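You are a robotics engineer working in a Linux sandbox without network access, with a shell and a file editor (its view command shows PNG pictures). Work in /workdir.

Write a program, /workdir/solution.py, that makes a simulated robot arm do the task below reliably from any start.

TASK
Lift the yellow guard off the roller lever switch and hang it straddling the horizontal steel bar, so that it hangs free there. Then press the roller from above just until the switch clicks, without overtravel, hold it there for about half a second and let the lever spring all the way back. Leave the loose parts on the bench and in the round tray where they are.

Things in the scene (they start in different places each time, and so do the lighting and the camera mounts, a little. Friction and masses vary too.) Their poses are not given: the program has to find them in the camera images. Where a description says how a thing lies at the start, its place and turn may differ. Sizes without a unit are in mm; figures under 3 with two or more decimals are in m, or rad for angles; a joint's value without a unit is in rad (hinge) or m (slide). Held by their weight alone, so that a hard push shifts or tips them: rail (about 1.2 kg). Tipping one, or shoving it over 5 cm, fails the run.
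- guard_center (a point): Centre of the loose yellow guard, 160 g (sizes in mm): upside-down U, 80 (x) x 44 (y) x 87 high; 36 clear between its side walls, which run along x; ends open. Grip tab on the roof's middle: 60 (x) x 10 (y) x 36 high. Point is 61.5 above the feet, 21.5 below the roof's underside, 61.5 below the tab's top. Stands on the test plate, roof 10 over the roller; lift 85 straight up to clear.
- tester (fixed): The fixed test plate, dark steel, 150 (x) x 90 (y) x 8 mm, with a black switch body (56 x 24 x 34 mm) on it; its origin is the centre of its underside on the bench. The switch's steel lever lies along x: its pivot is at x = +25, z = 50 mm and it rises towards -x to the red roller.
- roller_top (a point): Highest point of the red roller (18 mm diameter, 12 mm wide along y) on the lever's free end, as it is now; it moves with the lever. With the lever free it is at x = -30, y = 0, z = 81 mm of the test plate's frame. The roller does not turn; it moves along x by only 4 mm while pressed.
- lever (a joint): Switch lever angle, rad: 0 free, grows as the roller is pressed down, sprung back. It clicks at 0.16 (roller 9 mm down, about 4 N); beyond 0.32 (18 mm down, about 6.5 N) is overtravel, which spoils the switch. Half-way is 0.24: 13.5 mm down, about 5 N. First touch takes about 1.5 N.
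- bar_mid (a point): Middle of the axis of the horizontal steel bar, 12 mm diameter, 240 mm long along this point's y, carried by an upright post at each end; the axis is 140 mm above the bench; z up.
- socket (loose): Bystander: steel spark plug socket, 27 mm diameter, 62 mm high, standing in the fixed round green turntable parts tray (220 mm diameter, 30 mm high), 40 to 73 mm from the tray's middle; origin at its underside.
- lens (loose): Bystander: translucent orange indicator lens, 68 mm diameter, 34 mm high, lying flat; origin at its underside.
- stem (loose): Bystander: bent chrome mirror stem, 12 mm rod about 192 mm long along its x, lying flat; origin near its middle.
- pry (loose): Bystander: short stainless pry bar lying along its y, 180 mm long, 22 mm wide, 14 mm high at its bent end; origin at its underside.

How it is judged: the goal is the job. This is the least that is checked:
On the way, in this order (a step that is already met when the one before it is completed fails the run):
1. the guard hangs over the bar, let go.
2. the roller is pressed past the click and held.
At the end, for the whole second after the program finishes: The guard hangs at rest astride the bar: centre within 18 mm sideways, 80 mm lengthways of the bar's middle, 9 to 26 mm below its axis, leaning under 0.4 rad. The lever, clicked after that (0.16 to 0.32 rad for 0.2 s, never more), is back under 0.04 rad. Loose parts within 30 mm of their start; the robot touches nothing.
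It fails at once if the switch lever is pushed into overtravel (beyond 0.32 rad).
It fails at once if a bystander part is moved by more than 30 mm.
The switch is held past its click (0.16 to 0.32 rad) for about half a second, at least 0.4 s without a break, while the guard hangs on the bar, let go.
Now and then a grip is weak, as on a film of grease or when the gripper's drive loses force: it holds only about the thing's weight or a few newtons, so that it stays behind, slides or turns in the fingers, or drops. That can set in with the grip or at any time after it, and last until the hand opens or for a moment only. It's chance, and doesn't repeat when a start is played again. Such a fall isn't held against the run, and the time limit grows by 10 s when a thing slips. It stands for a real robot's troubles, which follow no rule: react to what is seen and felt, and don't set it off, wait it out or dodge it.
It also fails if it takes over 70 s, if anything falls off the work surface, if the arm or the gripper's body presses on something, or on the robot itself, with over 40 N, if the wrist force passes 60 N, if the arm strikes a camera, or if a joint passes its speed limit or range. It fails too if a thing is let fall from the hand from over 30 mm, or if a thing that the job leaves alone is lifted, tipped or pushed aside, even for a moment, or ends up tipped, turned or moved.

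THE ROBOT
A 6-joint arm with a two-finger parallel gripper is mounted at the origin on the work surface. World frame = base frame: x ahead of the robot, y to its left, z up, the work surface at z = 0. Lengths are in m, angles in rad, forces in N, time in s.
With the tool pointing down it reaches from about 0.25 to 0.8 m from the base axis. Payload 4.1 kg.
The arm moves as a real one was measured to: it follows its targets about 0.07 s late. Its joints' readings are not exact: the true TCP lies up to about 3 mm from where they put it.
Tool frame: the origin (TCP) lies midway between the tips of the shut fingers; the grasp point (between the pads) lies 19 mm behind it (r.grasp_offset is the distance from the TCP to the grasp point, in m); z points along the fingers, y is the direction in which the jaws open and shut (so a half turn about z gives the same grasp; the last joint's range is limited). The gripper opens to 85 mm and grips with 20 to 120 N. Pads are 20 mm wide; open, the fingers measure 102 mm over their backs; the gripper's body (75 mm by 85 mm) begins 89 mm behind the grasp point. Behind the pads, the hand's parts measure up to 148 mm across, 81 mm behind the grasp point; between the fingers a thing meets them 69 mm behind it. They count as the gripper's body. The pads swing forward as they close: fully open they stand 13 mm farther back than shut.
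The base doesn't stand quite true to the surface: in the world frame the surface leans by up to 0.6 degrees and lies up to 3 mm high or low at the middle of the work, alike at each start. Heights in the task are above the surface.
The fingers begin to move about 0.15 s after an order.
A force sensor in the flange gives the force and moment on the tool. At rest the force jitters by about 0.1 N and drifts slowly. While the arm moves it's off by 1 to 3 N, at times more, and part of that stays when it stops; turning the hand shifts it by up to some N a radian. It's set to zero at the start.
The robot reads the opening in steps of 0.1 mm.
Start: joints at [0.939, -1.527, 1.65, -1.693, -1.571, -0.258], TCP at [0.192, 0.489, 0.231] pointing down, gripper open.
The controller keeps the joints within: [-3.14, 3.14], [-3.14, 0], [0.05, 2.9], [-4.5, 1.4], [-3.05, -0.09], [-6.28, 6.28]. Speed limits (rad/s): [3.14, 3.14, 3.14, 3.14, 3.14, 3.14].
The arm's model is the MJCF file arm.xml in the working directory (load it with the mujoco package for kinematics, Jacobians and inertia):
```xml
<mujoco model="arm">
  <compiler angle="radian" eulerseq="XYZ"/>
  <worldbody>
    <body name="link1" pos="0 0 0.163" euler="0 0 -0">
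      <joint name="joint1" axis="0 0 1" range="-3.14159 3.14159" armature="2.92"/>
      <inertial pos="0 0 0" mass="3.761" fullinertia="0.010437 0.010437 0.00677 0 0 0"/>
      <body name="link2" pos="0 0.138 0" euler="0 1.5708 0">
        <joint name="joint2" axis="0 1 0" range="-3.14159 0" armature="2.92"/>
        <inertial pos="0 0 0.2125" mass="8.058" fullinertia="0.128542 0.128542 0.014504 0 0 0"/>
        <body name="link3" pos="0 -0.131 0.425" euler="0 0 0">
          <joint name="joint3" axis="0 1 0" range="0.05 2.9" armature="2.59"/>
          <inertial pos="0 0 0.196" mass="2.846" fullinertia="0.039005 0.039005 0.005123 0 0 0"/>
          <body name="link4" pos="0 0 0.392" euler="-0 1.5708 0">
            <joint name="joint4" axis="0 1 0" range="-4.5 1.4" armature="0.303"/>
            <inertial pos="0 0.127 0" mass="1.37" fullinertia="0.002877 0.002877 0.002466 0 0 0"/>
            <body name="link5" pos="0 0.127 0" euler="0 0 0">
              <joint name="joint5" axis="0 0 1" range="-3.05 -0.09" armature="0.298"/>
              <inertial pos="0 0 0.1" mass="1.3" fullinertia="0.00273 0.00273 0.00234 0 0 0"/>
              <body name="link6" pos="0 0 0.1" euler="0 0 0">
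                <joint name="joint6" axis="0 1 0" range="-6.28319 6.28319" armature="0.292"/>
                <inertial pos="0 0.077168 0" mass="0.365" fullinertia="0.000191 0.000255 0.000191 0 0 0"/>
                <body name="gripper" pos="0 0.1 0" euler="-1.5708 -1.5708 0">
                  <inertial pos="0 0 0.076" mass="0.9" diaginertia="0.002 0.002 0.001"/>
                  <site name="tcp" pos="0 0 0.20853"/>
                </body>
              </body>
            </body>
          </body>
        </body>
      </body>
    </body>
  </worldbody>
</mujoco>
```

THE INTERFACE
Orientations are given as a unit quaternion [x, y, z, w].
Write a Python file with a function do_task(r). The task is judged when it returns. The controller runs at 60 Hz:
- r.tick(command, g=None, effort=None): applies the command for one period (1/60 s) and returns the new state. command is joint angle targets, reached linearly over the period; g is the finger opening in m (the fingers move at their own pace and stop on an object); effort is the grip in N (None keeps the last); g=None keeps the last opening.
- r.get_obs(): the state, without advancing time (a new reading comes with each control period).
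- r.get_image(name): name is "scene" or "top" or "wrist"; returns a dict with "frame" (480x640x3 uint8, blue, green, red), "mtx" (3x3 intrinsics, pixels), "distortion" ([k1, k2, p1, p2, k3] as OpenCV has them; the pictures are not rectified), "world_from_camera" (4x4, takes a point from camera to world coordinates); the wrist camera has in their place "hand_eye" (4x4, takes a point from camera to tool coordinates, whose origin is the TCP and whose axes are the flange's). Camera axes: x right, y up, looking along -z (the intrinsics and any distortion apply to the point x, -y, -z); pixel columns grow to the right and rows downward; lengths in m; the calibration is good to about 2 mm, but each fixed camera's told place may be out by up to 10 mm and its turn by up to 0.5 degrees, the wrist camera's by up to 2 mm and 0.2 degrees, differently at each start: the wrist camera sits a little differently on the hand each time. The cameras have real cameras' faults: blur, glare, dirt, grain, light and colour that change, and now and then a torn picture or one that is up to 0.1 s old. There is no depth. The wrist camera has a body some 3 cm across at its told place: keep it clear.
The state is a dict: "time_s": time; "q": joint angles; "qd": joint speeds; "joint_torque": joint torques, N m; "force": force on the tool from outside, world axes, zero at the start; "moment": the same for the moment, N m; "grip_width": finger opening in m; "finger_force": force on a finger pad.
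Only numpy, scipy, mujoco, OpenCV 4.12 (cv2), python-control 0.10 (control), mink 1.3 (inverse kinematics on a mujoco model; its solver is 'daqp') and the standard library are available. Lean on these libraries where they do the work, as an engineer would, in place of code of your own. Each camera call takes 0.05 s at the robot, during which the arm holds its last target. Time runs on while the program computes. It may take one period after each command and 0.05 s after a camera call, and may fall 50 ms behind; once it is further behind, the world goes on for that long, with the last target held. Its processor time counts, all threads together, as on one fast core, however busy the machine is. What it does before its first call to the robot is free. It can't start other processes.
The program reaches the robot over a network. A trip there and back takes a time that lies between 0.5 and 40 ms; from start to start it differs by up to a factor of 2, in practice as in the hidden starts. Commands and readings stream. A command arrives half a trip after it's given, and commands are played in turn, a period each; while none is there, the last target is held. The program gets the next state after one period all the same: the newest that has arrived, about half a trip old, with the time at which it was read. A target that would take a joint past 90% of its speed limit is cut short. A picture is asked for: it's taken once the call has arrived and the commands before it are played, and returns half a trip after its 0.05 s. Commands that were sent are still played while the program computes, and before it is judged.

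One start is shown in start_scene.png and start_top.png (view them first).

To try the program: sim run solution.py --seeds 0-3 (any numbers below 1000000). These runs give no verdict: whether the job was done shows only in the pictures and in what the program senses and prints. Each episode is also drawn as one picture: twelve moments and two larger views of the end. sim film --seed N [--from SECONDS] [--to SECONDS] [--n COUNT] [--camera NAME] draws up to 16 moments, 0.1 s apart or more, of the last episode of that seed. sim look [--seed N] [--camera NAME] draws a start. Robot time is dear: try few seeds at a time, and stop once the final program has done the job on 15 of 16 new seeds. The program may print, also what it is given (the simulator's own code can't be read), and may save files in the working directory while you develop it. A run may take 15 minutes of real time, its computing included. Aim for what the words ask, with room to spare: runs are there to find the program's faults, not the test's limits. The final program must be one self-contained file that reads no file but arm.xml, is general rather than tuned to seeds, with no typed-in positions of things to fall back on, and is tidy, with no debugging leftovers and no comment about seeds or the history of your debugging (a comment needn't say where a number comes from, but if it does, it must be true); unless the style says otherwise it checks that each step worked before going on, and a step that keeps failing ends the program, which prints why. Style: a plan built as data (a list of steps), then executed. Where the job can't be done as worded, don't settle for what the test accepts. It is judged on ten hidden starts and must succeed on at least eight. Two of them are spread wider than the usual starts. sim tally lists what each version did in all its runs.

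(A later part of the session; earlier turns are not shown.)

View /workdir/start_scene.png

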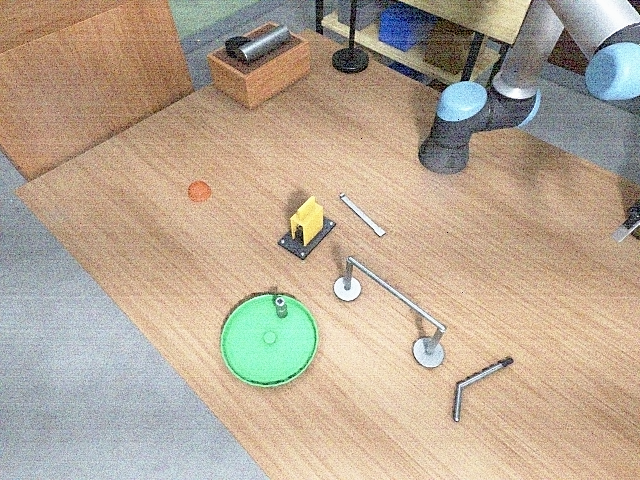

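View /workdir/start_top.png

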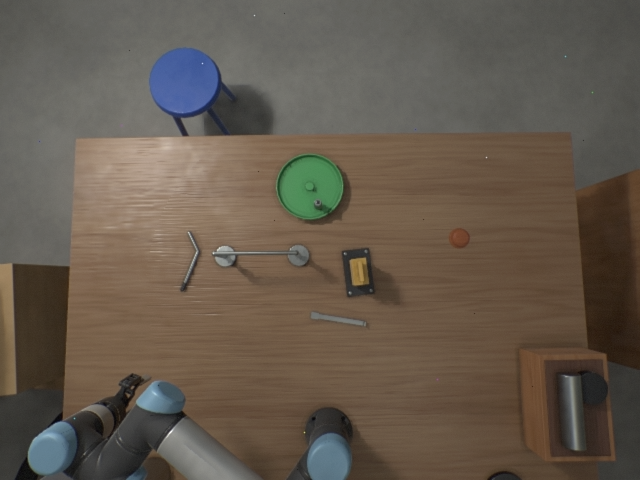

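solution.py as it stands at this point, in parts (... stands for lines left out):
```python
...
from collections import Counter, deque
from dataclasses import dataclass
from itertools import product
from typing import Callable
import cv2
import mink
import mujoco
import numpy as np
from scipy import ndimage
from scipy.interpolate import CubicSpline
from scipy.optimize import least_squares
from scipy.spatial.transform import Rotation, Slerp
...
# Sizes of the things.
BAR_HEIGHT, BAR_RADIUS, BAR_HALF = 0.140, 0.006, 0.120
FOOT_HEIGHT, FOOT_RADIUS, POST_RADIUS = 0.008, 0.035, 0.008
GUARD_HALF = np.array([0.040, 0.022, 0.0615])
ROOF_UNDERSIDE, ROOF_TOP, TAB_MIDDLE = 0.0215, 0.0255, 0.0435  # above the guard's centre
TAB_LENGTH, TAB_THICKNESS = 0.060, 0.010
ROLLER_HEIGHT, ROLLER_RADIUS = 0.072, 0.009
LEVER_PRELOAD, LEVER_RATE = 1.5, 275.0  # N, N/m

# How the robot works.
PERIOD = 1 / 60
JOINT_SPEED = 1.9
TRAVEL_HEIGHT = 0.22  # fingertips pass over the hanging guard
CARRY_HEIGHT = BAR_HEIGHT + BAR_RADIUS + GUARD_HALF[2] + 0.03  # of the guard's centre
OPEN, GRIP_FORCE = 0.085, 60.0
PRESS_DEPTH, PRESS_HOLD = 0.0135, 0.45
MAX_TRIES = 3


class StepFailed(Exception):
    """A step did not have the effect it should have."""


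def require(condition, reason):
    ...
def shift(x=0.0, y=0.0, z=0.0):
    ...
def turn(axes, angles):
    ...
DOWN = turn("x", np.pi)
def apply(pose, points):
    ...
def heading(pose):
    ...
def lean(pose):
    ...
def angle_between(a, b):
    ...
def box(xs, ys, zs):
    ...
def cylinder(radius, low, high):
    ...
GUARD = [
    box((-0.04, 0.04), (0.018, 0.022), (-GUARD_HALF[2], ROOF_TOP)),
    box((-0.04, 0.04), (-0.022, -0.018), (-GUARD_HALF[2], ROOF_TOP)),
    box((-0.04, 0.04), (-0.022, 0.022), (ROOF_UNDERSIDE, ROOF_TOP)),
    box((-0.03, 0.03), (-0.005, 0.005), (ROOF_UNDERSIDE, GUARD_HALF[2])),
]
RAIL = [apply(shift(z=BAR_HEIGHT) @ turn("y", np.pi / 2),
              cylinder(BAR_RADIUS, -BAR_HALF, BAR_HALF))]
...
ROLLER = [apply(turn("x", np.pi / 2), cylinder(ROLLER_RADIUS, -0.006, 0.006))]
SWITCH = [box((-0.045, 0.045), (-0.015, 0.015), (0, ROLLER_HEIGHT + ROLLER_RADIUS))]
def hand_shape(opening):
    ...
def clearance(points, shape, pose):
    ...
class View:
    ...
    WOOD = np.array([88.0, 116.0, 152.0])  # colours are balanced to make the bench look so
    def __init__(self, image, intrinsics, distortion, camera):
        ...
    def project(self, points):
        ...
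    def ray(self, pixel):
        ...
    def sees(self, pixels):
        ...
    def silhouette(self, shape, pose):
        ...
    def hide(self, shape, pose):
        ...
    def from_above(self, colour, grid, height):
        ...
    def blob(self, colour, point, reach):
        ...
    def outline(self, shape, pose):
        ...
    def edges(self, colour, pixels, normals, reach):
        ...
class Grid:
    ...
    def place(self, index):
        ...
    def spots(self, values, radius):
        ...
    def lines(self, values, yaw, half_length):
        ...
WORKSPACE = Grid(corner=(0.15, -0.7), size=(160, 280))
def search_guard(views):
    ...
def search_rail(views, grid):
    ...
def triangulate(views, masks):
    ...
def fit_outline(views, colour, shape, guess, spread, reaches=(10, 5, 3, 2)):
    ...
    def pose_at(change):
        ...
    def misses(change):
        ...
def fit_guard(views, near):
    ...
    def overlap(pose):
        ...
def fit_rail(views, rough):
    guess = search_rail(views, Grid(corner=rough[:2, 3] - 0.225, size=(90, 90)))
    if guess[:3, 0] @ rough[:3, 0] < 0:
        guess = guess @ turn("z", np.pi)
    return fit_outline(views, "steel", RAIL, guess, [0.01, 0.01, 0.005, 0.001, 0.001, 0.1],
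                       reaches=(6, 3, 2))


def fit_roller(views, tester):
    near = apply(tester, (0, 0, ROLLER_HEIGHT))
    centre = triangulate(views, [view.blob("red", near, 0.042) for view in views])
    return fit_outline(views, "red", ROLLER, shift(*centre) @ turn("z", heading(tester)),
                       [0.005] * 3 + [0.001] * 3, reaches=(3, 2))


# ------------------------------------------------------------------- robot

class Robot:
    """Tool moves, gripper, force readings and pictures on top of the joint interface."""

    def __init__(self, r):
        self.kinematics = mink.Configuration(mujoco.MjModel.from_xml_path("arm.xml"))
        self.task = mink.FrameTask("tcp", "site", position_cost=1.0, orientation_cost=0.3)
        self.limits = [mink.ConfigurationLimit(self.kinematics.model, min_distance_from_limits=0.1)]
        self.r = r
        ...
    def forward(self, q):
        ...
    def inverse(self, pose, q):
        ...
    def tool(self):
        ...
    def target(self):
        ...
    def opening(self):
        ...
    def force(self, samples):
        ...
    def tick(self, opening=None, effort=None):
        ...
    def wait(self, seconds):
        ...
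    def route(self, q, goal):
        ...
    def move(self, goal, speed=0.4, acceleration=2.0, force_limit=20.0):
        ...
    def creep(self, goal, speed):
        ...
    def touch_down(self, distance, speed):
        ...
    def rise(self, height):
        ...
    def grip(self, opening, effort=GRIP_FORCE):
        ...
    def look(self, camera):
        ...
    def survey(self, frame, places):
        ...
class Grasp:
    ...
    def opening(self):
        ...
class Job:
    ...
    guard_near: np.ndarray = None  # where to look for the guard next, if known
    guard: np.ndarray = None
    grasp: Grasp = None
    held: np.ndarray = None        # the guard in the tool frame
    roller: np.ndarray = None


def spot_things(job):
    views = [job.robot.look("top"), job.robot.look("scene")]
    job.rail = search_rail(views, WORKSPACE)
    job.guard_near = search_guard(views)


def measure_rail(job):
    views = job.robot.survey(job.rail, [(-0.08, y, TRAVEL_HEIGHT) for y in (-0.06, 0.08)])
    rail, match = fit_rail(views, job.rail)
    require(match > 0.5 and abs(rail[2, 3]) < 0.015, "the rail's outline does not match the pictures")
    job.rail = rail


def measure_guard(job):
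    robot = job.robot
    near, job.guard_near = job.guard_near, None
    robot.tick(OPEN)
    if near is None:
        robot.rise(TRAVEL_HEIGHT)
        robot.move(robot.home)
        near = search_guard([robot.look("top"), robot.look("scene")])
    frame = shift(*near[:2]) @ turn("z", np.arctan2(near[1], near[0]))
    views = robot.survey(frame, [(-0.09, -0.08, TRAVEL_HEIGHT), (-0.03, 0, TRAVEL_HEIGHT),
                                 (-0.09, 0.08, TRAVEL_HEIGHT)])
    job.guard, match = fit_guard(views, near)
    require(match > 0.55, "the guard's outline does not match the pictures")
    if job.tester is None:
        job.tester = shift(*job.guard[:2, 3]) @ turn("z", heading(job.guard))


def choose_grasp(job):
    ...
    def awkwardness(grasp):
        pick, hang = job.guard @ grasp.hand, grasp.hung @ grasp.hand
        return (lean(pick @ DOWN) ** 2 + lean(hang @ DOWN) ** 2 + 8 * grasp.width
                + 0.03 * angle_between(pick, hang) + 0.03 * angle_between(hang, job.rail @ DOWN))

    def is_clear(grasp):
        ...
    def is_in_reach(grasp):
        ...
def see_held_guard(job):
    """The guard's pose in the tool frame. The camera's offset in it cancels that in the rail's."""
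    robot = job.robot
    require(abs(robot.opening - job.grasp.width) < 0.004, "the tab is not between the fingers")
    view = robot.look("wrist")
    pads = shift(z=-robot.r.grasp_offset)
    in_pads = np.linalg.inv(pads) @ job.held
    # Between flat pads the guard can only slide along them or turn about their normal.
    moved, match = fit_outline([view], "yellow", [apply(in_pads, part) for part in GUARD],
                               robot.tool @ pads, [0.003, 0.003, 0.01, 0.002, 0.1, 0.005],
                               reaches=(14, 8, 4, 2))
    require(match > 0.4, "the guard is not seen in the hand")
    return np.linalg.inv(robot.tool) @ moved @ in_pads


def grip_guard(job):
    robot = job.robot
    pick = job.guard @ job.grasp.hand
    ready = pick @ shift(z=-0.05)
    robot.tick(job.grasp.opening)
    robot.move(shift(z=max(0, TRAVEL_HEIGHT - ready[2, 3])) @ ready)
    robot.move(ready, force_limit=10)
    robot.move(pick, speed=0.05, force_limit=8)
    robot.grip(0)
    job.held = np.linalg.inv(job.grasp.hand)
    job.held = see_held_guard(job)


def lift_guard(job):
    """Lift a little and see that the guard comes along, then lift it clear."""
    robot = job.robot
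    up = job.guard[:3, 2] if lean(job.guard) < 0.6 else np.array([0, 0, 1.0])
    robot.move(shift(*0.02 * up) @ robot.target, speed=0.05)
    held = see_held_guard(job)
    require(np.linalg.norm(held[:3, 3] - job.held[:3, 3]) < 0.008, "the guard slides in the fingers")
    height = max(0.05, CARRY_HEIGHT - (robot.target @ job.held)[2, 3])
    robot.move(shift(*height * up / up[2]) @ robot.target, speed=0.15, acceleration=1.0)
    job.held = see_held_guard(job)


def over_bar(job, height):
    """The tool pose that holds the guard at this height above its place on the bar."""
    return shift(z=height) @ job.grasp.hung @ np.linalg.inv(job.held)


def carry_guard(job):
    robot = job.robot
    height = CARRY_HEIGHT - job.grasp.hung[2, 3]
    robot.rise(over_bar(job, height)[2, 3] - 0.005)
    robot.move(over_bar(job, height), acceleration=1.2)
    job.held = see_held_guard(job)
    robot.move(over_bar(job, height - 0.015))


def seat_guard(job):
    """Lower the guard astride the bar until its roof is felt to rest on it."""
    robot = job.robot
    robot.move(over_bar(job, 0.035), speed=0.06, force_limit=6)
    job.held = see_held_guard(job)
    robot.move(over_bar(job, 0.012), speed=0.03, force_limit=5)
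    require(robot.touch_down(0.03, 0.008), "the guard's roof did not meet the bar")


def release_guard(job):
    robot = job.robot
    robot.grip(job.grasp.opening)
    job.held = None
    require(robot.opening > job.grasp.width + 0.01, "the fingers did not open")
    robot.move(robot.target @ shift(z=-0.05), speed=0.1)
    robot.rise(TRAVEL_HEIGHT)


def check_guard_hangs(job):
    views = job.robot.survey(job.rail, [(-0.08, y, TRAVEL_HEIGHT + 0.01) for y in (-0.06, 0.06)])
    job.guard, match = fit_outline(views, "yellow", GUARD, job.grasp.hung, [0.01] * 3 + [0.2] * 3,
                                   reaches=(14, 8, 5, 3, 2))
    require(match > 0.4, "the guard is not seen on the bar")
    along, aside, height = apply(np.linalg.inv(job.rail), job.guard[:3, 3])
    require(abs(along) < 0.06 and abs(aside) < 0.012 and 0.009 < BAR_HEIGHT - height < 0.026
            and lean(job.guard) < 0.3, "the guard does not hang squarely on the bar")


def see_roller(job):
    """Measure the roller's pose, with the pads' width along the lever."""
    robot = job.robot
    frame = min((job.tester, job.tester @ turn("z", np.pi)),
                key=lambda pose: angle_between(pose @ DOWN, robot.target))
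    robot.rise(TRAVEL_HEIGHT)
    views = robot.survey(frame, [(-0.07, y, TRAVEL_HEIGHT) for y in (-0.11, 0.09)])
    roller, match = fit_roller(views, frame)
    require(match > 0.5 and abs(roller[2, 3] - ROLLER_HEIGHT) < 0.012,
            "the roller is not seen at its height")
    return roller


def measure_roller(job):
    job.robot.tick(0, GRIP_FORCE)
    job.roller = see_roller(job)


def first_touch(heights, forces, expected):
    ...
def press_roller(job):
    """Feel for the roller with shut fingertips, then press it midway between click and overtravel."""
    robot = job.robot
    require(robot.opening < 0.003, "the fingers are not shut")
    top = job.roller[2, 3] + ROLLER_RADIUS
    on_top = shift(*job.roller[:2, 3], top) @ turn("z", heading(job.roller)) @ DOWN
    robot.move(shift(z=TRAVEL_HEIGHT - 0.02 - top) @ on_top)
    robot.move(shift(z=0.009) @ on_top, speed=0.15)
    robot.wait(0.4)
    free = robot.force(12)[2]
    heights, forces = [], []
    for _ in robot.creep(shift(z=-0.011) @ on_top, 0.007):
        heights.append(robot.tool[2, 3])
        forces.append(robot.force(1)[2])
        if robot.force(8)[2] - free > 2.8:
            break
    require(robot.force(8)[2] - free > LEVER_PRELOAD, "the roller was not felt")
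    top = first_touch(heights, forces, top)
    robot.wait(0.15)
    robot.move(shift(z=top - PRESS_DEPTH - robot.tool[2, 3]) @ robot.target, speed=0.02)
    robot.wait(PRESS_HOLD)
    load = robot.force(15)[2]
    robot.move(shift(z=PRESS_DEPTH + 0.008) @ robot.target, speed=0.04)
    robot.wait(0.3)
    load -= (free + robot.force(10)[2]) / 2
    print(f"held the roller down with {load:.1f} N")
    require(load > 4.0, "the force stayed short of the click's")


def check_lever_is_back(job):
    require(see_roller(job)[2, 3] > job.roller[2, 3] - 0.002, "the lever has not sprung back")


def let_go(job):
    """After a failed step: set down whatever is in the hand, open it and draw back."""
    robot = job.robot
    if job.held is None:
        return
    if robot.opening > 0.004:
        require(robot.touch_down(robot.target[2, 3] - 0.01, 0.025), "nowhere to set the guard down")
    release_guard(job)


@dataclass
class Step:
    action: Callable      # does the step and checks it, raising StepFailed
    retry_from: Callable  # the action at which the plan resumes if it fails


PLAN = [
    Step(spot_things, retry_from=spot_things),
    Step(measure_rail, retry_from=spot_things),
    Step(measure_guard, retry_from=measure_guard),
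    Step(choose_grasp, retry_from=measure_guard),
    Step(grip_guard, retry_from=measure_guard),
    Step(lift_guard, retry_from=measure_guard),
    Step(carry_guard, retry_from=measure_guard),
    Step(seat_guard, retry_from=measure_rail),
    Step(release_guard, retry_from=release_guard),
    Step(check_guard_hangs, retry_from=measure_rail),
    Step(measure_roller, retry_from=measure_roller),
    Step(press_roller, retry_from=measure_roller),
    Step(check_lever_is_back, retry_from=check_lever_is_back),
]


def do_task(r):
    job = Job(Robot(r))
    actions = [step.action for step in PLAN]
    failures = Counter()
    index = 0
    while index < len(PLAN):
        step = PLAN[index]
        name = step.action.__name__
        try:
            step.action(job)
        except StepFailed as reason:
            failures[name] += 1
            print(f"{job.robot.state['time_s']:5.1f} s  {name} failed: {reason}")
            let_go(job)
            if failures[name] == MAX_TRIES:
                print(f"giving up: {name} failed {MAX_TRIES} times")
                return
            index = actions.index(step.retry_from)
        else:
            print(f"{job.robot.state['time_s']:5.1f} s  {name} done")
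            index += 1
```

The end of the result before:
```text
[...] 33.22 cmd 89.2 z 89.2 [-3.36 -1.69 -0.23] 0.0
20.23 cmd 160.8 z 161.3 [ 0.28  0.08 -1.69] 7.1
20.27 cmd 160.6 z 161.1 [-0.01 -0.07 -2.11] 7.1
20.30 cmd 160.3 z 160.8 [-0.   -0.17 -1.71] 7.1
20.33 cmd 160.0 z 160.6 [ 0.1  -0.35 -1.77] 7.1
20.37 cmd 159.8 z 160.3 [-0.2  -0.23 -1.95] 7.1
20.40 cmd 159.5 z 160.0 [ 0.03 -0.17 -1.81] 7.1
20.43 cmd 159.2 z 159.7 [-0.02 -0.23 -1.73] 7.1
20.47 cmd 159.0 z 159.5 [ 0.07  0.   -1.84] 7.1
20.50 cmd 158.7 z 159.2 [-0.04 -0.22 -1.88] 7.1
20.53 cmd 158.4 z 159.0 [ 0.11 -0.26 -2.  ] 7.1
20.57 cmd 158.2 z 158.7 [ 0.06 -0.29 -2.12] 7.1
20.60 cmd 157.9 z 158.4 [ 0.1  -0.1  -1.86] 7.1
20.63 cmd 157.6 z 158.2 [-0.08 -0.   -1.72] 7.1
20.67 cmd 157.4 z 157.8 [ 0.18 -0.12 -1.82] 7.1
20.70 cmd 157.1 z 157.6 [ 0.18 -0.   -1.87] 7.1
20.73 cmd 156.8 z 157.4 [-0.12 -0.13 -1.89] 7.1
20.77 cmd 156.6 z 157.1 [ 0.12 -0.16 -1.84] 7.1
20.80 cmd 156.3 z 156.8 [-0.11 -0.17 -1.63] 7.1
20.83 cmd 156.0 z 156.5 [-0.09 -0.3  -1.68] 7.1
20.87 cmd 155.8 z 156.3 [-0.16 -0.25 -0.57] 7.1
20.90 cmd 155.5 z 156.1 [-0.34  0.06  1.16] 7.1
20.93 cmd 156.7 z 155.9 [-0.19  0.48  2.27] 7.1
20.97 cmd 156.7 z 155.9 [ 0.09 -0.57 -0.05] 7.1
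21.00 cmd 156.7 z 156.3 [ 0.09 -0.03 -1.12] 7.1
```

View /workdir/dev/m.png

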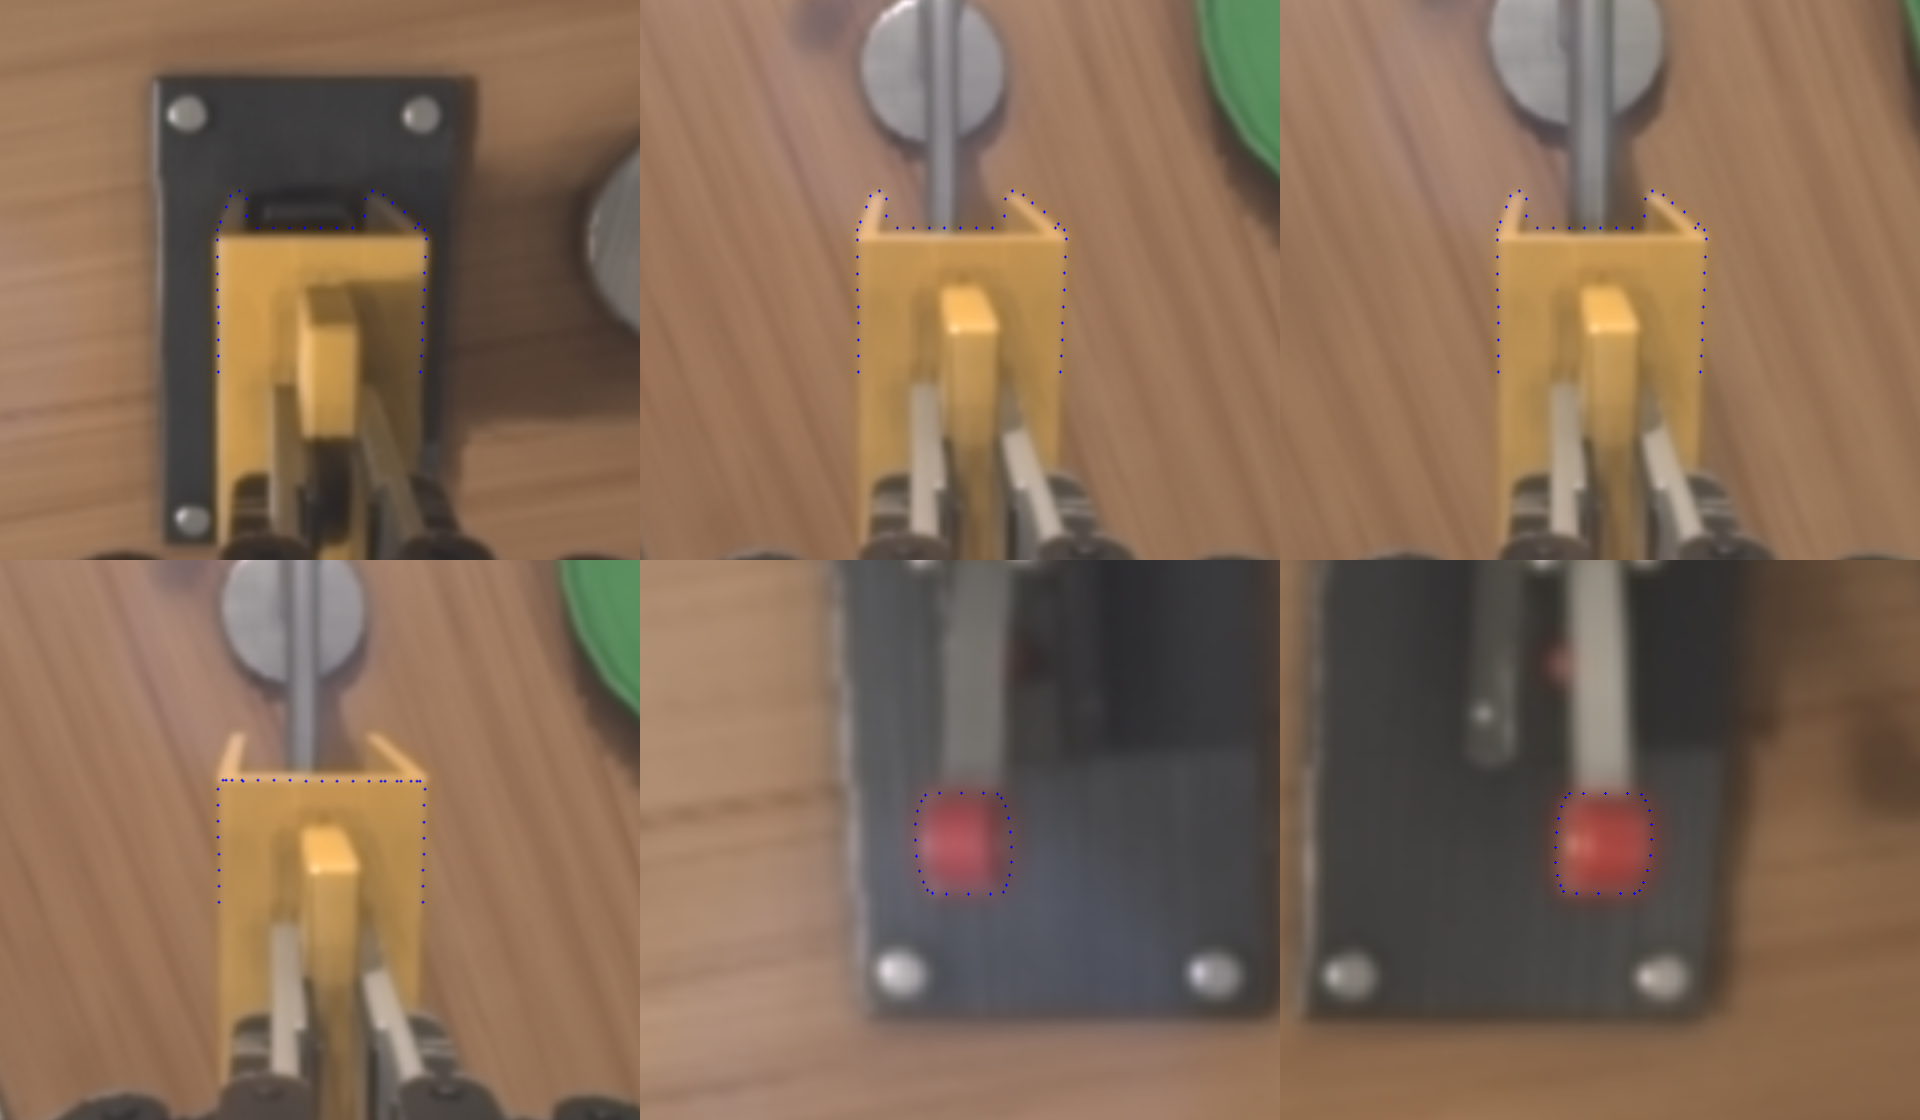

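```bash
cd /workdir; python - <<'E'
s=open('/workdir/solution.py').read()
def rep(a,b):
    global s
    assert s.count(a)==1,a
    s=s.replace(a,b)
def between(a,b,new):
    global s
    i=s.index(a);j=s.index(b,i) if b else len(s);s=s[:i]+new+s[j:]
rep('''LEVER_PRELOAD, LEVER_RATE = 1.5, 275.0  # N, N/m
''','''PIVOT_AHEAD, PIVOT_BELOW = 0.055, 0.031  # from the roller's top
LEVER_PRELOAD, LEVER_RATE = 1.5, 275.0  # N, N/m
CLICK_FORCE = 4.0
''')
rep("0.0135, 0.45\n","0.0135, 0.4\nFORCE_TOLERANCE = 0.5\n")
between('def fit_roller','# ------------------------------------------------------------------- robot','''def fit_roller(views, tester):
    """Pose of the roller's centre, with x towards the lever's pivot."""
    grid = Grid(corner=tester[:2, 3] - 0.06, size=(60, 60), cell=0.002)
    score = np.min([grid.spots(view.from_above("red", grid, ROLLER_HEIGHT), ROLLER_RADIUS)
                    for view in views], axis=0)
    place = grid.place(np.unravel_index(score.argmax(), score.shape))
    backwards = (tester[:2, 3] - place) @ tester[:2, 0] < 0
    guess = shift(*place, ROLLER_HEIGHT) @ turn("z", heading(tester) + np.pi * backwards)
    return fit_outline(views, "red", ROLLER, guess, [0.005, 0.005, 0.01, 0, 0, 0], reaches=(3, 2, 2))


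''')
between('def spot_things','def measure_rail','''def overview(robot):
    """The fixed cameras' views, with the arm out of their way."""
    robot.rise(TRAVEL_HEIGHT)
    robot.move(robot.home)
    return [robot.look("top"), robot.look("scene")]


def spot_things(job):
    views = overview(job.robot)
    job.rail = search_rail(views, WORKSPACE)
    job.guard_near = search_guard(views)


''')
rep('''        robot.rise(TRAVEL_HEIGHT)
        robot.move(robot.home)
        near = search_guard([robot.look("top"), robot.look("scene")])
''','''        near = search_guard(overview(robot))
''')
rep('require(abs(robot.opening - job.grasp.width) < 0.004,','require(abs(robot.opening - job.grasp.width) < 0.006,')
rep('''[0.003, 0.003, 0.01, 0.002, 0.1, 0.005],
                               reaches=(14, 8, 4, 2))
    require(match > 0.4,''','''[0.002, 0.003, 0.008, 0, 0.005, 0.002],
                               reaches=(5, 3, 2))
    require(match > 0.25,''')
between('    robot.move(over_bar(job, 0.035)','def check_guard_hangs','''    robot.move(over_bar(job, 0.03), speed=0.06, force_limit=6)
    job.held = see_held_guard(job)
    robot.move(over_bar(job, 0.022), speed=0.02, force_limit=6)
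    require(robot.touch_down(0.04, 0.01), "the guard's roof did not meet the bar")


def release_guard(job):
    robot = job.robot
    robot.grip(job.grasp.opening)
    job.held = None
    require(robot.opening > job.grasp.width + 0.01, "the fingers did not open")
    robot.move(robot.target @ shift(z=-0.05), speed=0.1)
    robot.rise(TRAVEL_HEIGHT)


def guard_hangs(job):
    """Whether the guard, as last measured, hangs squarely on the bar."""
    along, aside, height = apply(np.linalg.inv(job.rail), job.guard[:3, 3])
    return (abs(along) < 0.06 and abs(aside) < 0.012 and 0.009 < BAR_HEIGHT - height < 0.026
            and lean(job.guard) < 0.3)


''')
between('''    along, aside, height = apply(np.linalg.inv(job.rail), job.guard[:3, 3])
    require''','def see_roller','''    require(guard_hangs(job), "the guard does not hang squarely on the bar")


def nearest_way_round(frame, tool):
    """The frame or its half turn, whichever the down-pointing tool needs less turning for."""
    return min((frame, frame @ turn("z", np.pi)), key=lambda pose: angle_between(pose @ DOWN, tool))


''')
between('def see_roller','    require(match > 0.5 and abs(roller','''def see_roller(job):
    robot = job.robot
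    robot.rise(TRAVEL_HEIGHT)
    views = robot.survey(nearest_way_round(job.tester, robot.target),
                         [(-0.07, y, TRAVEL_HEIGHT) for y in (-0.11, 0.09)])
    roller, match = fit_roller(views, job.tester)
''')
rep('match > 0.5 and abs(roller','match > 0.4 and abs(roller')
rep('''shift(*job.roller[:2, 3], top) @ turn("z", heading(job.roller)) @ DOWN''','''nearest_way_round(job.roller @ shift(-0.002, 0, ROLLER_RADIUS), robot.target) @ DOWN''')
rep("free = robot.force(12)[2]","free = robot.force(12)")
rep("if robot.force(8)[2] - free > 2.8","if robot.force(8)[2] - free[2] > 2.8")
rep("require(robot.force(8)[2] - free >","require(robot.force(8)[2] - free[2] >")
rep("robot.tool[2, 3]) @ robot.target, speed=0.02)","robot.tool[2, 3]) @ robot.target, speed=0.03)")
rep("load = robot.force(15)[2]","pressing = robot.force(12)")
between('    load -= (free','def check_lever','''    # The fingertips' friction turns the lever too, so count its moment about the pivot.
    drag, _, push = (pressing - (free + robot.force(10)) / 2) @ job.roller[:3, :3]
    load = push + drag * (PIVOT_BELOW - PRESS_DEPTH) / PIVOT_AHEAD
    print(f"the lever's spring pushed back with {load:.1f} N")
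    require(load > CLICK_FORCE - FORCE_TOLERANCE, "the force stayed short of the click's")


''')
rep("job.roller[2, 3] - 0.002,","job.roller[2, 3] - 0.003,")
between('def let_go',None,'''def let_go(job):
    """After a failed step: set down whatever is in the hand, open it and draw back."""
    robot = job.robot
    if job.held is not None:
        if robot.opening > 0.004:
            require(robot.touch_down(robot.target[2, 3] - 0.01, 0.02), "nowhere to set the guard down")
            job.guard_near = (robot.tool @ job.held)[:3, 3]
        release_guard(job)
    robot.rise(TRAVEL_HEIGHT)


# -------------------------------------------------------------------- plan

@dataclass
class Step:
    action: Callable          # does the step and checks it, raising StepFailed
    retry_from: Callable      # the action at which the plan resumes if it fails
    skip_if: Callable = None  # says that the step's aim is already met


PLAN = [
    Step(spot_things, retry_from=spot_things),
    Step(measure_rail, retry_from=spot_things),
    Step(measure_guard, retry_from=measure_guard),
    Step(choose_grasp, retry_from=measure_guard, skip_if=guard_hangs),
    Step(grip_guard, retry_from=measure_guard, skip_if=guard_hangs),
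    Step(lift_guard, retry_from=measure_guard, skip_if=guard_hangs),
    Step(carry_guard, retry_from=measure_rail, skip_if=guard_hangs),
    Step(seat_guard, retry_from=measure_rail, skip_if=guard_hangs),
    Step(release_guard, retry_from=release_guard, skip_if=guard_hangs),
    Step(check_guard_hangs, retry_from=measure_rail, skip_if=guard_hangs),
    Step(measure_roller, retry_from=measure_roller),
    Step(press_roller, retry_from=measure_roller),
    Step(check_lever_is_back, retry_from=check_lever_is_back),
]


def execute(plan, job):
    actions = [step.action for step in plan]
    failures = Counter()
    index = 0
    while index < len(plan):
        step = plan[index]
        name = step.action.__name__
        index += 1
        if step.skip_if and step.skip_if(job):
            continue
        try:
            step.action(job)
            print(f"{job.robot.state['time_s']:5.1f} s  {name} done")
        except StepFailed as reason:
            print(f"{job.robot.state['time_s']:5.1f} s  {name} failed: {reason}")
            let_go(job)
            failures[name] += 1
            require(failures[name] < MAX_TRIES, f"{name} failed {MAX_TRIES} times: {reason}")
            index = actions.index(step.retry_from)


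def do_task(r):
    try:
        execute(PLAN, Job(Robot(r)))
    except StepFailed as reason:
        print(f"giving up: {reason}")
''')
open('/workdir/solution.py','w').write(s)
E
python -c "
from dev.u import *
L,V=load('dev/log_610_165_1853.pkl');S=dict(L['steps'])
for st in('measure_roller','check_lever_is_back'):
  T,m=fit_roller([v for v in V if v.step==st],S[st]['tester']);print(P(T),m)
from types import SimpleNamespace as N
g=Grasp(**S['grip_guard']['grasp'])
for dz in(0,-.02):
 held=np.linalg.inv(g.hand)
 for v in V:
  if v.step in('grip_guard','lift_guard','carry_guard','seat_guard'):
    held=see_held_guard(N(robot=N(opening=.0071,look=lambda c:v,tool=v.tool,r=N(grasp_offset=.0188)),grasp=g,held=shift(z=dz)@held));print(dz,v.step,P(held))
"
```

```text
(array([576.3, 155.6,  72.6]), array([ 0.  ,  0.  , -8.96])) 0.7692307692307693
(array([576.3, 155.5,  72.7]), array([ 0.  ,  0.  , -8.96])) 0.8076923076923077
0 grip_guard (array([-1.6,  0.1, 31.7]), array([-180.  ,    0.04, -179.99]))
0 lift_guard (array([-1.9,  0.1, 31.7]), array([-180.  ,    0.07, -179.97]))
0 lift_guard (array([-1.6,  0.1, 29.4]), array([-180.  ,    0.08, -179.97]))
0 carry_guard (array([-2.7, -0.1, 30. ]), array([-180.  ,    0.28, -179.96]))
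0 seat_guard (array([-2.2, -0.1, 30.2]), array([-180.  ,    0.59, -179.94]))
-0.02 grip_guard (array([-1.7,  0.1, 31.3]), array([ 180.  ,    0.03, -179.98]))
-0.02 lift_guard (array([-4.7,  0.2, 28.5]), array([-180.  ,    7.15, -179.97]))
-0.02 lift_guard (array([-4.3,  0.1, 25.3]), array([-180.  ,    7.62, -179.96]))
-0.02 carry_guard (array([-5.5,  0. , 26.4]), array([-180.  ,    7.78, -179.96]))
-0.02 seat_guard (array([-5. , -0. , 26.3]), array([-180.  ,    7.9 , -179.94]))
```

```bash
cd /workdir; python - <<'E'
s=open('/workdir/solution.py').read()
i=s.index('    pads = shift(z=-robot.r.grasp');j=s.index('def grip_guard')
s=s[:i]+'''    # From this side only a shift can be measured well; a large turn shows as a poor match.
    moved, match = fit_outline([view], "yellow", [apply(job.held, part) for part in GUARD],
                               robot.tool, [0.002, 0.003, 0.008, 0, 0, 0], reaches=(5, 3, 2))
    require(match > 0.25, "the guard is not seen in the hand")
    return np.linalg.inv(robot.tool) @ moved @ job.held


'''+s[j:]
open('/workdir/solution.py','w').write(s)
h=open('dev/hook.py').read()
h=h.replace('''            if fn.__name__=='seat_guard\'''','''            if fn.__name__=='check_lever_is_back' and _SWING:
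                rb=job.robot;rb.move(job.rail@shift(-.12,.05,.23)@DOWN);rb.wait(.3);X=[rb.r.get_image('wrist') for _ in range(8)];o=[]
                for x in X:
                    v=View.__new__(View);_vi(v,x['frame'],x['mtx'],x['distortion'],rb.tool@x['hand_eye'])
                    o.append(Rotation.from_matrix((np.linalg.inv(job.rail)@_fo([v],'yellow',GUARD,job.guard,[.002]*3+[.2,0,0])[0])[:3,:3]).as_euler('xyz',degrees=True)[0])
                print('      roll at end',np.round(o,1))
            if fn.__name__=='seat_guard\'''')+'_SWING=True\n'
open('dev/hook.py','w').write(h)
E
cat solution.py dev/hook.py > dev/run.py; sim run dev/run.py --seeds 8-11
```

```text
seed 8: ran (41.01 s, 1.6 s of it while the program computed)
  peaks (forces smoothed over 0.04 s; joint_speed as a share of its limit): {'wrist_N': 9.09, 'joint_speed': 0.59}
  printed:
      1.1 s  spot_things done
          fit [ 569.8 -129.    -2.4] [ 0.  -0.1 84. ] m 0.73
      5.3 s  measure_rail done
          fit [417.9 322.3  70.1] [ 0.  0. 41.] m 0.91
      9.6 s  measure_guard done
      9.6 s  choose_grasp done
          held [-0.  -0.9 27.8] [-180.    0.    0.] m 0.84 w 6.8 ff 62
     13.1 s  grip_guard done
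          held [ 0.3 -0.7 27.8] [-180.    0.    0.] m 0.85 w 6.8 ff 62
          held [ 0.1 -1.2 28.9] [180.   0.   0.] m 0.81 w 6.8 ff 62
     15.4 s  lift_guard done
          held [-0.4 -0.8 31.1] [180.   0.   0.] m 0.85 w 6.8 ff 62
     17.7 s  carry_guard done
          held [-0.7 -0.8 31.4] [180.   0.   0.] m 0.85 w 6.8 ff 62
          seat dz 1.4
     22.3 s  seat_guard done
     23.6 s  release_guard done
          fit [  0.2   1.4 126.5] [ 5.   0.1 -0.3] m 0.90
     25.7 s  check_guard_hangs done
          fit [394.9 303.1  74.2] [ 0.  0. 41.] m 1.00
     28.9 s  measure_roller done
          touch-vision -2.0 mm
    the lever's spring pushed back with 4.9 N
     34.2 s  press_roller done
          fit [394.9 303.1  74.1] [ 0.  0. 41.] m 1.00
          roll at end [2.2 2.2 2.2 2.1 2.2 2.2 2.3 2.2]
     38.9 s  check_lever_is_back done
    dev/log_420_320_2040.pkl
seed 9: ran (45.05 s, 1.51 s of it while the program computed)
  peaks (forces smoothed over 0.04 s; joint_speed as a share of its limit): {'wrist_N': 9.17, 'joint_speed': 0.6}
  printed:
      1.2 s  spot_things done
          fit [637.7  64.3  -0.6] [ -0.   -0.  109.4] m 0.79
      5.4 s  measure_rail done
          fit [ 490.8 -181.9   66.7] [ 0.   0.  14.8] m 0.94
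     10.2 s  measure_guard done
     10.2 s  choose_grasp done
          held [-1.3  1.2 31.5] [180.   0. 180.] m 0.81 w 7.0 ff 61
     15.8 s  grip_guard done
          held [-1.5  1.3 32.6] [180.   0. 180.] m 0.80 w 7.0 ff 61
          held [-1.9  1.4 33.3] [180.   0. 180.] m 0.80 w 7.0 ff 61
     18.2 s  lift_guard done
          held [-0.4  1.4 31.6] [180.   0. 180.] m 0.93 w 7.0 ff 60
     20.9 s  carry_guard done
          held [-0.6  1.3 31.1] [180.   0. 180.] m 0.95 w 7.0 ff 60
          seat dz -0.5
     25.8 s  seat_guard done
     27.1 s  release_guard done
          fit [  0.7   0.3 124.6] [   1.     0.5 -180. ] m 0.84
     29.2 s  check_guard_hangs done
          fit [ 462.  -188.2   73. ] [ 0.   0.  14.8] m 0.87
     32.6 s  measure_roller done
          touch-vision -2.8 mm
    the lever's spring pushed back with 5.1 N
     38.1 s  press_roller done
          fit [ 462.  -188.2   73.3] [ 0.   0.  14.8] m 0.90
          roll at end [0.7 0.8 0.7 0.8 0.8 0.7 0.9 0.7]
     43.0 s  check_lever_is_back done
    dev/log_495_-169_2261.pkl
seed 10: ran (45.57 s, 1.53 s of it while the program computed)
  peaks (forces smoothed over 0.04 s; joint_speed as a share of its limit): {'wrist_N': 9.29, 'joint_speed': 0.6}
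  printed:
      1.2 s  spot_things done
          fit [ 501.  -291.7   -3.8] [ -0.   -0.1 105.8] m 0.73
      6.1 s  measure_rail done
          fit [612.1 242.8  68.6] [ 0.  0. -1.] m 0.92
     11.1 s  measure_guard done
     11.1 s  choose_grasp done
          held [-3.  -1.8 28.8] [180.   0. 180.] m 0.78 w 7.0 ff 61
     16.8 s  grip_guard done
          held [-2.9 -1.8 28.4] [180.   0. 180.] m 0.78 w 7.0 ff 61
          held [-3.3 -1.6 29.8] [180.   0. 180.] m 0.80 w 7.0 ff 61
     19.2 s  lift_guard done
          held [-2.7 -1.7 29.7] [180.   0. 180.] m 0.93 w 7.0 ff 61
     21.6 s  carry_guard done
          held [-2.6 -1.8 29. ] [180.   0. 180.] m 0.91 w 7.0 ff 61
          seat dz 1.9
     26.2 s  seat_guard done
     27.5 s  release_guard done
          fit [ -0.1   0.3 124.4] [  -1.8    0.4 -179.8] m 0.99
     29.7 s  check_guard_hangs done
          fit [583.5 239.3  72. ] [ 0.  0. -1.] m 0.90
     32.9 s  measure_roller done
          touch-vision 0.6 mm
    the lever's spring pushed back with 5.3 N
     38.1 s  press_roller done
          fit [583.4 239.2  71.7] [ 0.  0. -1.] m 0.92
          roll at end [-1.9 -1.9 -1.8 -1.9 -1.8 -1.8 -1.8 -1.9]
     43.4 s  check_lever_is_back done
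    dev/log_610_245_2277.pkl
seed 11: ran (43.87 s, 1.67 s of it while the program computed)
  peaks (forces smoothed over 0.04 s; joint_speed as a share of its limit): {'wrist_N': 9.59, 'joint_speed': 0.6}
  printed:
      1.1 s  spot_things done
          fit [ 473.2 -267.9   -4. ] [-0.  -0.2 72.7] m 0.67
      5.5 s  measure_rail done
          fit [501.9 274.6  67.7] [  0.    0.  171.8] m 0.80
      9.9 s  measure_guard done
      9.9 s  choose_grasp done
          held [-1.3  0.2 30.4] [180.   0. 180.] m 0.78 w 7.1 ff 61
     13.5 s  grip_guard done
          held [-1.3  0.3 29.7] [180.   0. 180.] m 0.81 w 7.1 ff 61
          held [-1.8  0.3 31.5] [180.   0. 180.] m 0.85 w 7.1 ff 61
     15.8 s  lift_guard done
          held [-3.4  0.3 31.4] [180.   0. 180.] m 0.87 w 7.1 ff 61
     18.9 s  carry_guard done
          held [-3.4  0.4 31.5] [180.   0. 180.] m 0.87 w 7.1 ff 61
          seat dz -0.7
     23.8 s  seat_guard done
     25.1 s  release_guard done
          fit [  1.4  -0.1 124.9] [ -1.9  -2.8 179.6] m 0.90
     27.1 s  check_guard_hangs done
          fit [471.1 280.9  71.4] [ 0.   0.  -8.2] m 0.98
     31.3 s  measure_roller done
          touch-vision 1.0 mm
    the lever's spring pushed back with 5.0 N
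     36.1 s  press_roller done
          fit [471.1 280.8  71.5] [ 0.   0.  -8.2] m 0.98
          roll at end [-1.9 -2.  -1.9 -1.7 -1.6 -1.9 -1.8 -1.8]
     41.8 s  check_lever_is_back done
    dev/log_470_260_2209.pkl
seed 8 drawn, picture: /workdir/pics/film_10_8.png
seed 9 drawn, picture: /workdir/pics/film_10_9.png
seed 10 drawn, picture: /workdir/pics/film_10_10.png
seed 11 drawn, picture: /workdir/pics/film_10_11.png
4 run
```

```bash
cd /workdir; python - <<'E'
s=open('/workdir/solution.py').read()
a='''                + 0.03 * angle_between(pick, hang) + 0.03 * angle_between(hang, job.rail @ DOWN))'''
assert a in s
s=s.replace(a,'''                + 0.03 * (angle_between(start, pick) + angle_between(pick, hang))
                + 0.05 * angle_between(hang, job.rail @ DOWN))''')
s=s.replace('''    robot = job.robot
    hung = job.rail''','''    robot, start = job.robot, job.robot.target
    hung = job.rail''')
open('/workdir/solution.py','w').write(s)
E
sed -i 's/^_SWING=True/_SWING=False/' dev/hook.py
cat > dev/drop.py <<'E'
_n=[0]
def _inject(s,a):
    if _cur[0]==_STEP or _n[0]>=_AT:
        _n[0]+=1
        if _n[0]==_AT:return (0.016,)
        if _n[0]==_AT+22:return (0.0,)
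    return a
E
(cat solution.py dev/hook.py dev/drop.py; echo "_STEP,_AT='carry_guard',30") > dev/run_drop.py; sim run dev/run_drop.py --seeds 3-5
```

```text
seed 3: ran (56.57 s, 2.24 s of it while the program computed)
  peaks (forces smoothed over 0.04 s; joint_speed as a share of its limit): {'wrist_N': 18.0, 'joint_speed': 0.59}
  printed:
      1.2 s  spot_things done
          fit [544.  204.4   0.7] [ 0.  -0.  74.2] m 0.77
      4.7 s  measure_rail done
          fit [ 558.8 -253.1   66.8] [ 0.   0.  15.4] m 0.88
      8.8 s  measure_guard done
      8.8 s  choose_grasp done
          held [-0.9 -0.3 31.7] [-180.    0.    0.] m 0.85 w 7.0 ff 62
     12.3 s  grip_guard done
          held [-1.  -0.1 31.6] [-180.    0.    0.] m 0.81 w 7.0 ff 61
          held [-0.9  0.  30.7] [-180.    0.    0.] m 0.84 w 7.0 ff 61
     14.7 s  lift_guard done
     16.2 s  carry_guard failed: the tab is not between the fingers
          fit [544.3 204.8   0.2] [ 0.  -0.  74.2] m 0.69
     19.7 s  measure_rail done
          fit [555.3 156.2  26.6] [-90.   0.  38.] m 0.73
     25.8 s  measure_guard done
     25.8 s  choose_grasp done
          held [32.1 -0.3 22.9] [135.   0. -90.] m 0.64 w 55.5 ff 65
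     31.2 s  grip_guard done
          held [28.7 -0.2 23.8] [135.   0. -90.] m 0.48 w 55.5 ff 65
          held [29.9 -0.  24.3] [135.   0. -90.] m 0.65 w 55.1 ff 74
     33.9 s  lift_guard done
          held [30.4 -0.1 25.9] [135.   0. -90.] m 0.68 w 55.1 ff 70
     37.5 s  carry_guard done
          held [30.3 -0.  24.9] [135.   0. -90.] m 0.68 w 55.1 ff 69
          seat dz -13.8
     43.5 s  seat_guard done
     44.9 s  release_guard done
          fit [ 16.7 -40.7  25.4] [  5.4  -1.5 175.9] m 0.68
     48.4 s  check_guard_hangs failed: the guard does not hang squarely on the bar
          fit [529.  166.5   0.9] [  0.   -0.  121.8] m 0.66
     50.3 s  measure_rail done
     52.7 s  measure_guard failed: the arm cannot reach [0.494 0.252 0.22 ]
     53.9 s  measure_guard failed: the arm cannot reach [0.494 0.252 0.22 ]
     55.1 s  measure_guard failed: the arm cannot reach [0.494 0.252 0.22 ]
    giving up: measure_guard failed 3 times: the arm cannot reach [0.494 0.252 0.22 ]
    dev/log_560_-254_2726.pkl
seed 4: ran (45.68 s, 2.62 s of it while the program computed)
  peaks (forces smoothed over 0.04 s; joint_speed as a share of its limit): {'wrist_N': 2.88, 'joint_speed': 0.6}
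  printed:
      1.2 s  spot_things done
          fit [ 612.9 -263.3   -3.2] [ 0.  -0.1 75.2] m 0.71
      5.8 s  measure_rail done
          fit [570.2 114.   68. ] [  0.    0.  158.5] m 0.77
     10.1 s  measure_guard done
     10.1 s  choose_grasp done
          held [ 1.9 -0.1 33.5] [180.   0. 180.] m 0.73 w 7.0 ff 61
     13.6 s  grip_guard done
          held [-0.4  0.  33.5] [180.   0. 180.] m 0.73 w 7.0 ff 61
          held [-0.6 -0.2 32.7] [180.   0. 180.] m 0.81 w 7.0 ff 61
     16.1 s  lift_guard done
     18.3 s  carry_guard failed: the tab is not between the fingers
          fit [ 613.2 -263.6   -3.9] [ 0.  -0.  75.2] m 0.62
     21.8 s  measure_rail done
          fit [606.5 -87.5  20.2] [90.   0.  26.6] m 0.84
     29.5 s  measure_guard done
     29.5 s  choose_grasp failed: the hand cannot get at the guard's tab
          fit [606.5 -87.5  20.3] [90.   0.  26.5] m 0.85
     36.7 s  measure_guard done
     36.7 s  choose_grasp failed: the hand cannot get at the guard's tab
          fit [606.5 -87.4  20.2] [90.   0.  26.6] m 0.84
     44.0 s  measure_guard done
     44.0 s  choose_grasp failed: the hand cannot get at the guard's tab
    giving up: choose_grasp failed 3 times: the hand cannot get at the guard's tab
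    dev/log_565_115_2142.pkl
seed 5: ran (42.91 s, 2.68 s of it while the program computed)
  peaks (forces smoothed over 0.04 s; joint_speed as a share of its limit): {'wrist_N': 3.15, 'joint_speed': 0.59}
  printed:
      1.2 s  spot_things done
          fit [637.8 203.7  -2.1] [-0.  -0.  69.5] m 0.71
      4.8 s  measure_rail done
          fit [ 578.6 -253.1   67.1] [  0.    0.  155.8] m 0.95
      8.7 s  measure_guard done
      8.7 s  choose_grasp done
          held [ 0.3 -0.  29.2] [180.   0. 180.] m 0.90 w 6.9 ff 62
     12.2 s  grip_guard done
          held [ 0.9  0.1 29. ] [180.   0. 180.] m 0.90 w 6.9 ff 61
          held [ 0.2  0.  29.6] [180.   0. 180.] m 0.93 w 6.9 ff 61
     14.6 s  lift_guard done
     16.1 s  carry_guard failed: the tab is not between the fingers
          fit [637.7 203.7  -1.8] [-0.  -0.  69.5] m 0.71
     19.5 s  measure_rail done
          fit [718.9 -37.1  26.4] [90.   0.  51.7] m 0.77
     26.3 s  measure_guard done
     26.3 s  choose_grasp failed: the hand cannot get at the guard's tab
          fit [719.  -37.1  26.4] [90.   0.  51.7] m 0.76
     33.8 s  measure_guard done
     33.8 s  choose_grasp failed: the hand cannot get at the guard's tab
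          fit [719.  -37.   26.2] [90.   0.  51.7] m 0.75
     41.2 s  measure_guard done
     41.2 s  choose_grasp failed: the hand cannot get at the guard's tab
    giving up: choose_grasp failed 3 times: the hand cannot get at the guard's tab
    dev/log_580_-254_1980.pkl
seed 3 drawn, picture: /workdir/pics/film_13_3.png
seed 4 drawn, picture: /workdir/pics/film_13_4.png
seed 5 drawn, picture: /workdir/pics/film_13_5.png
3 run
```

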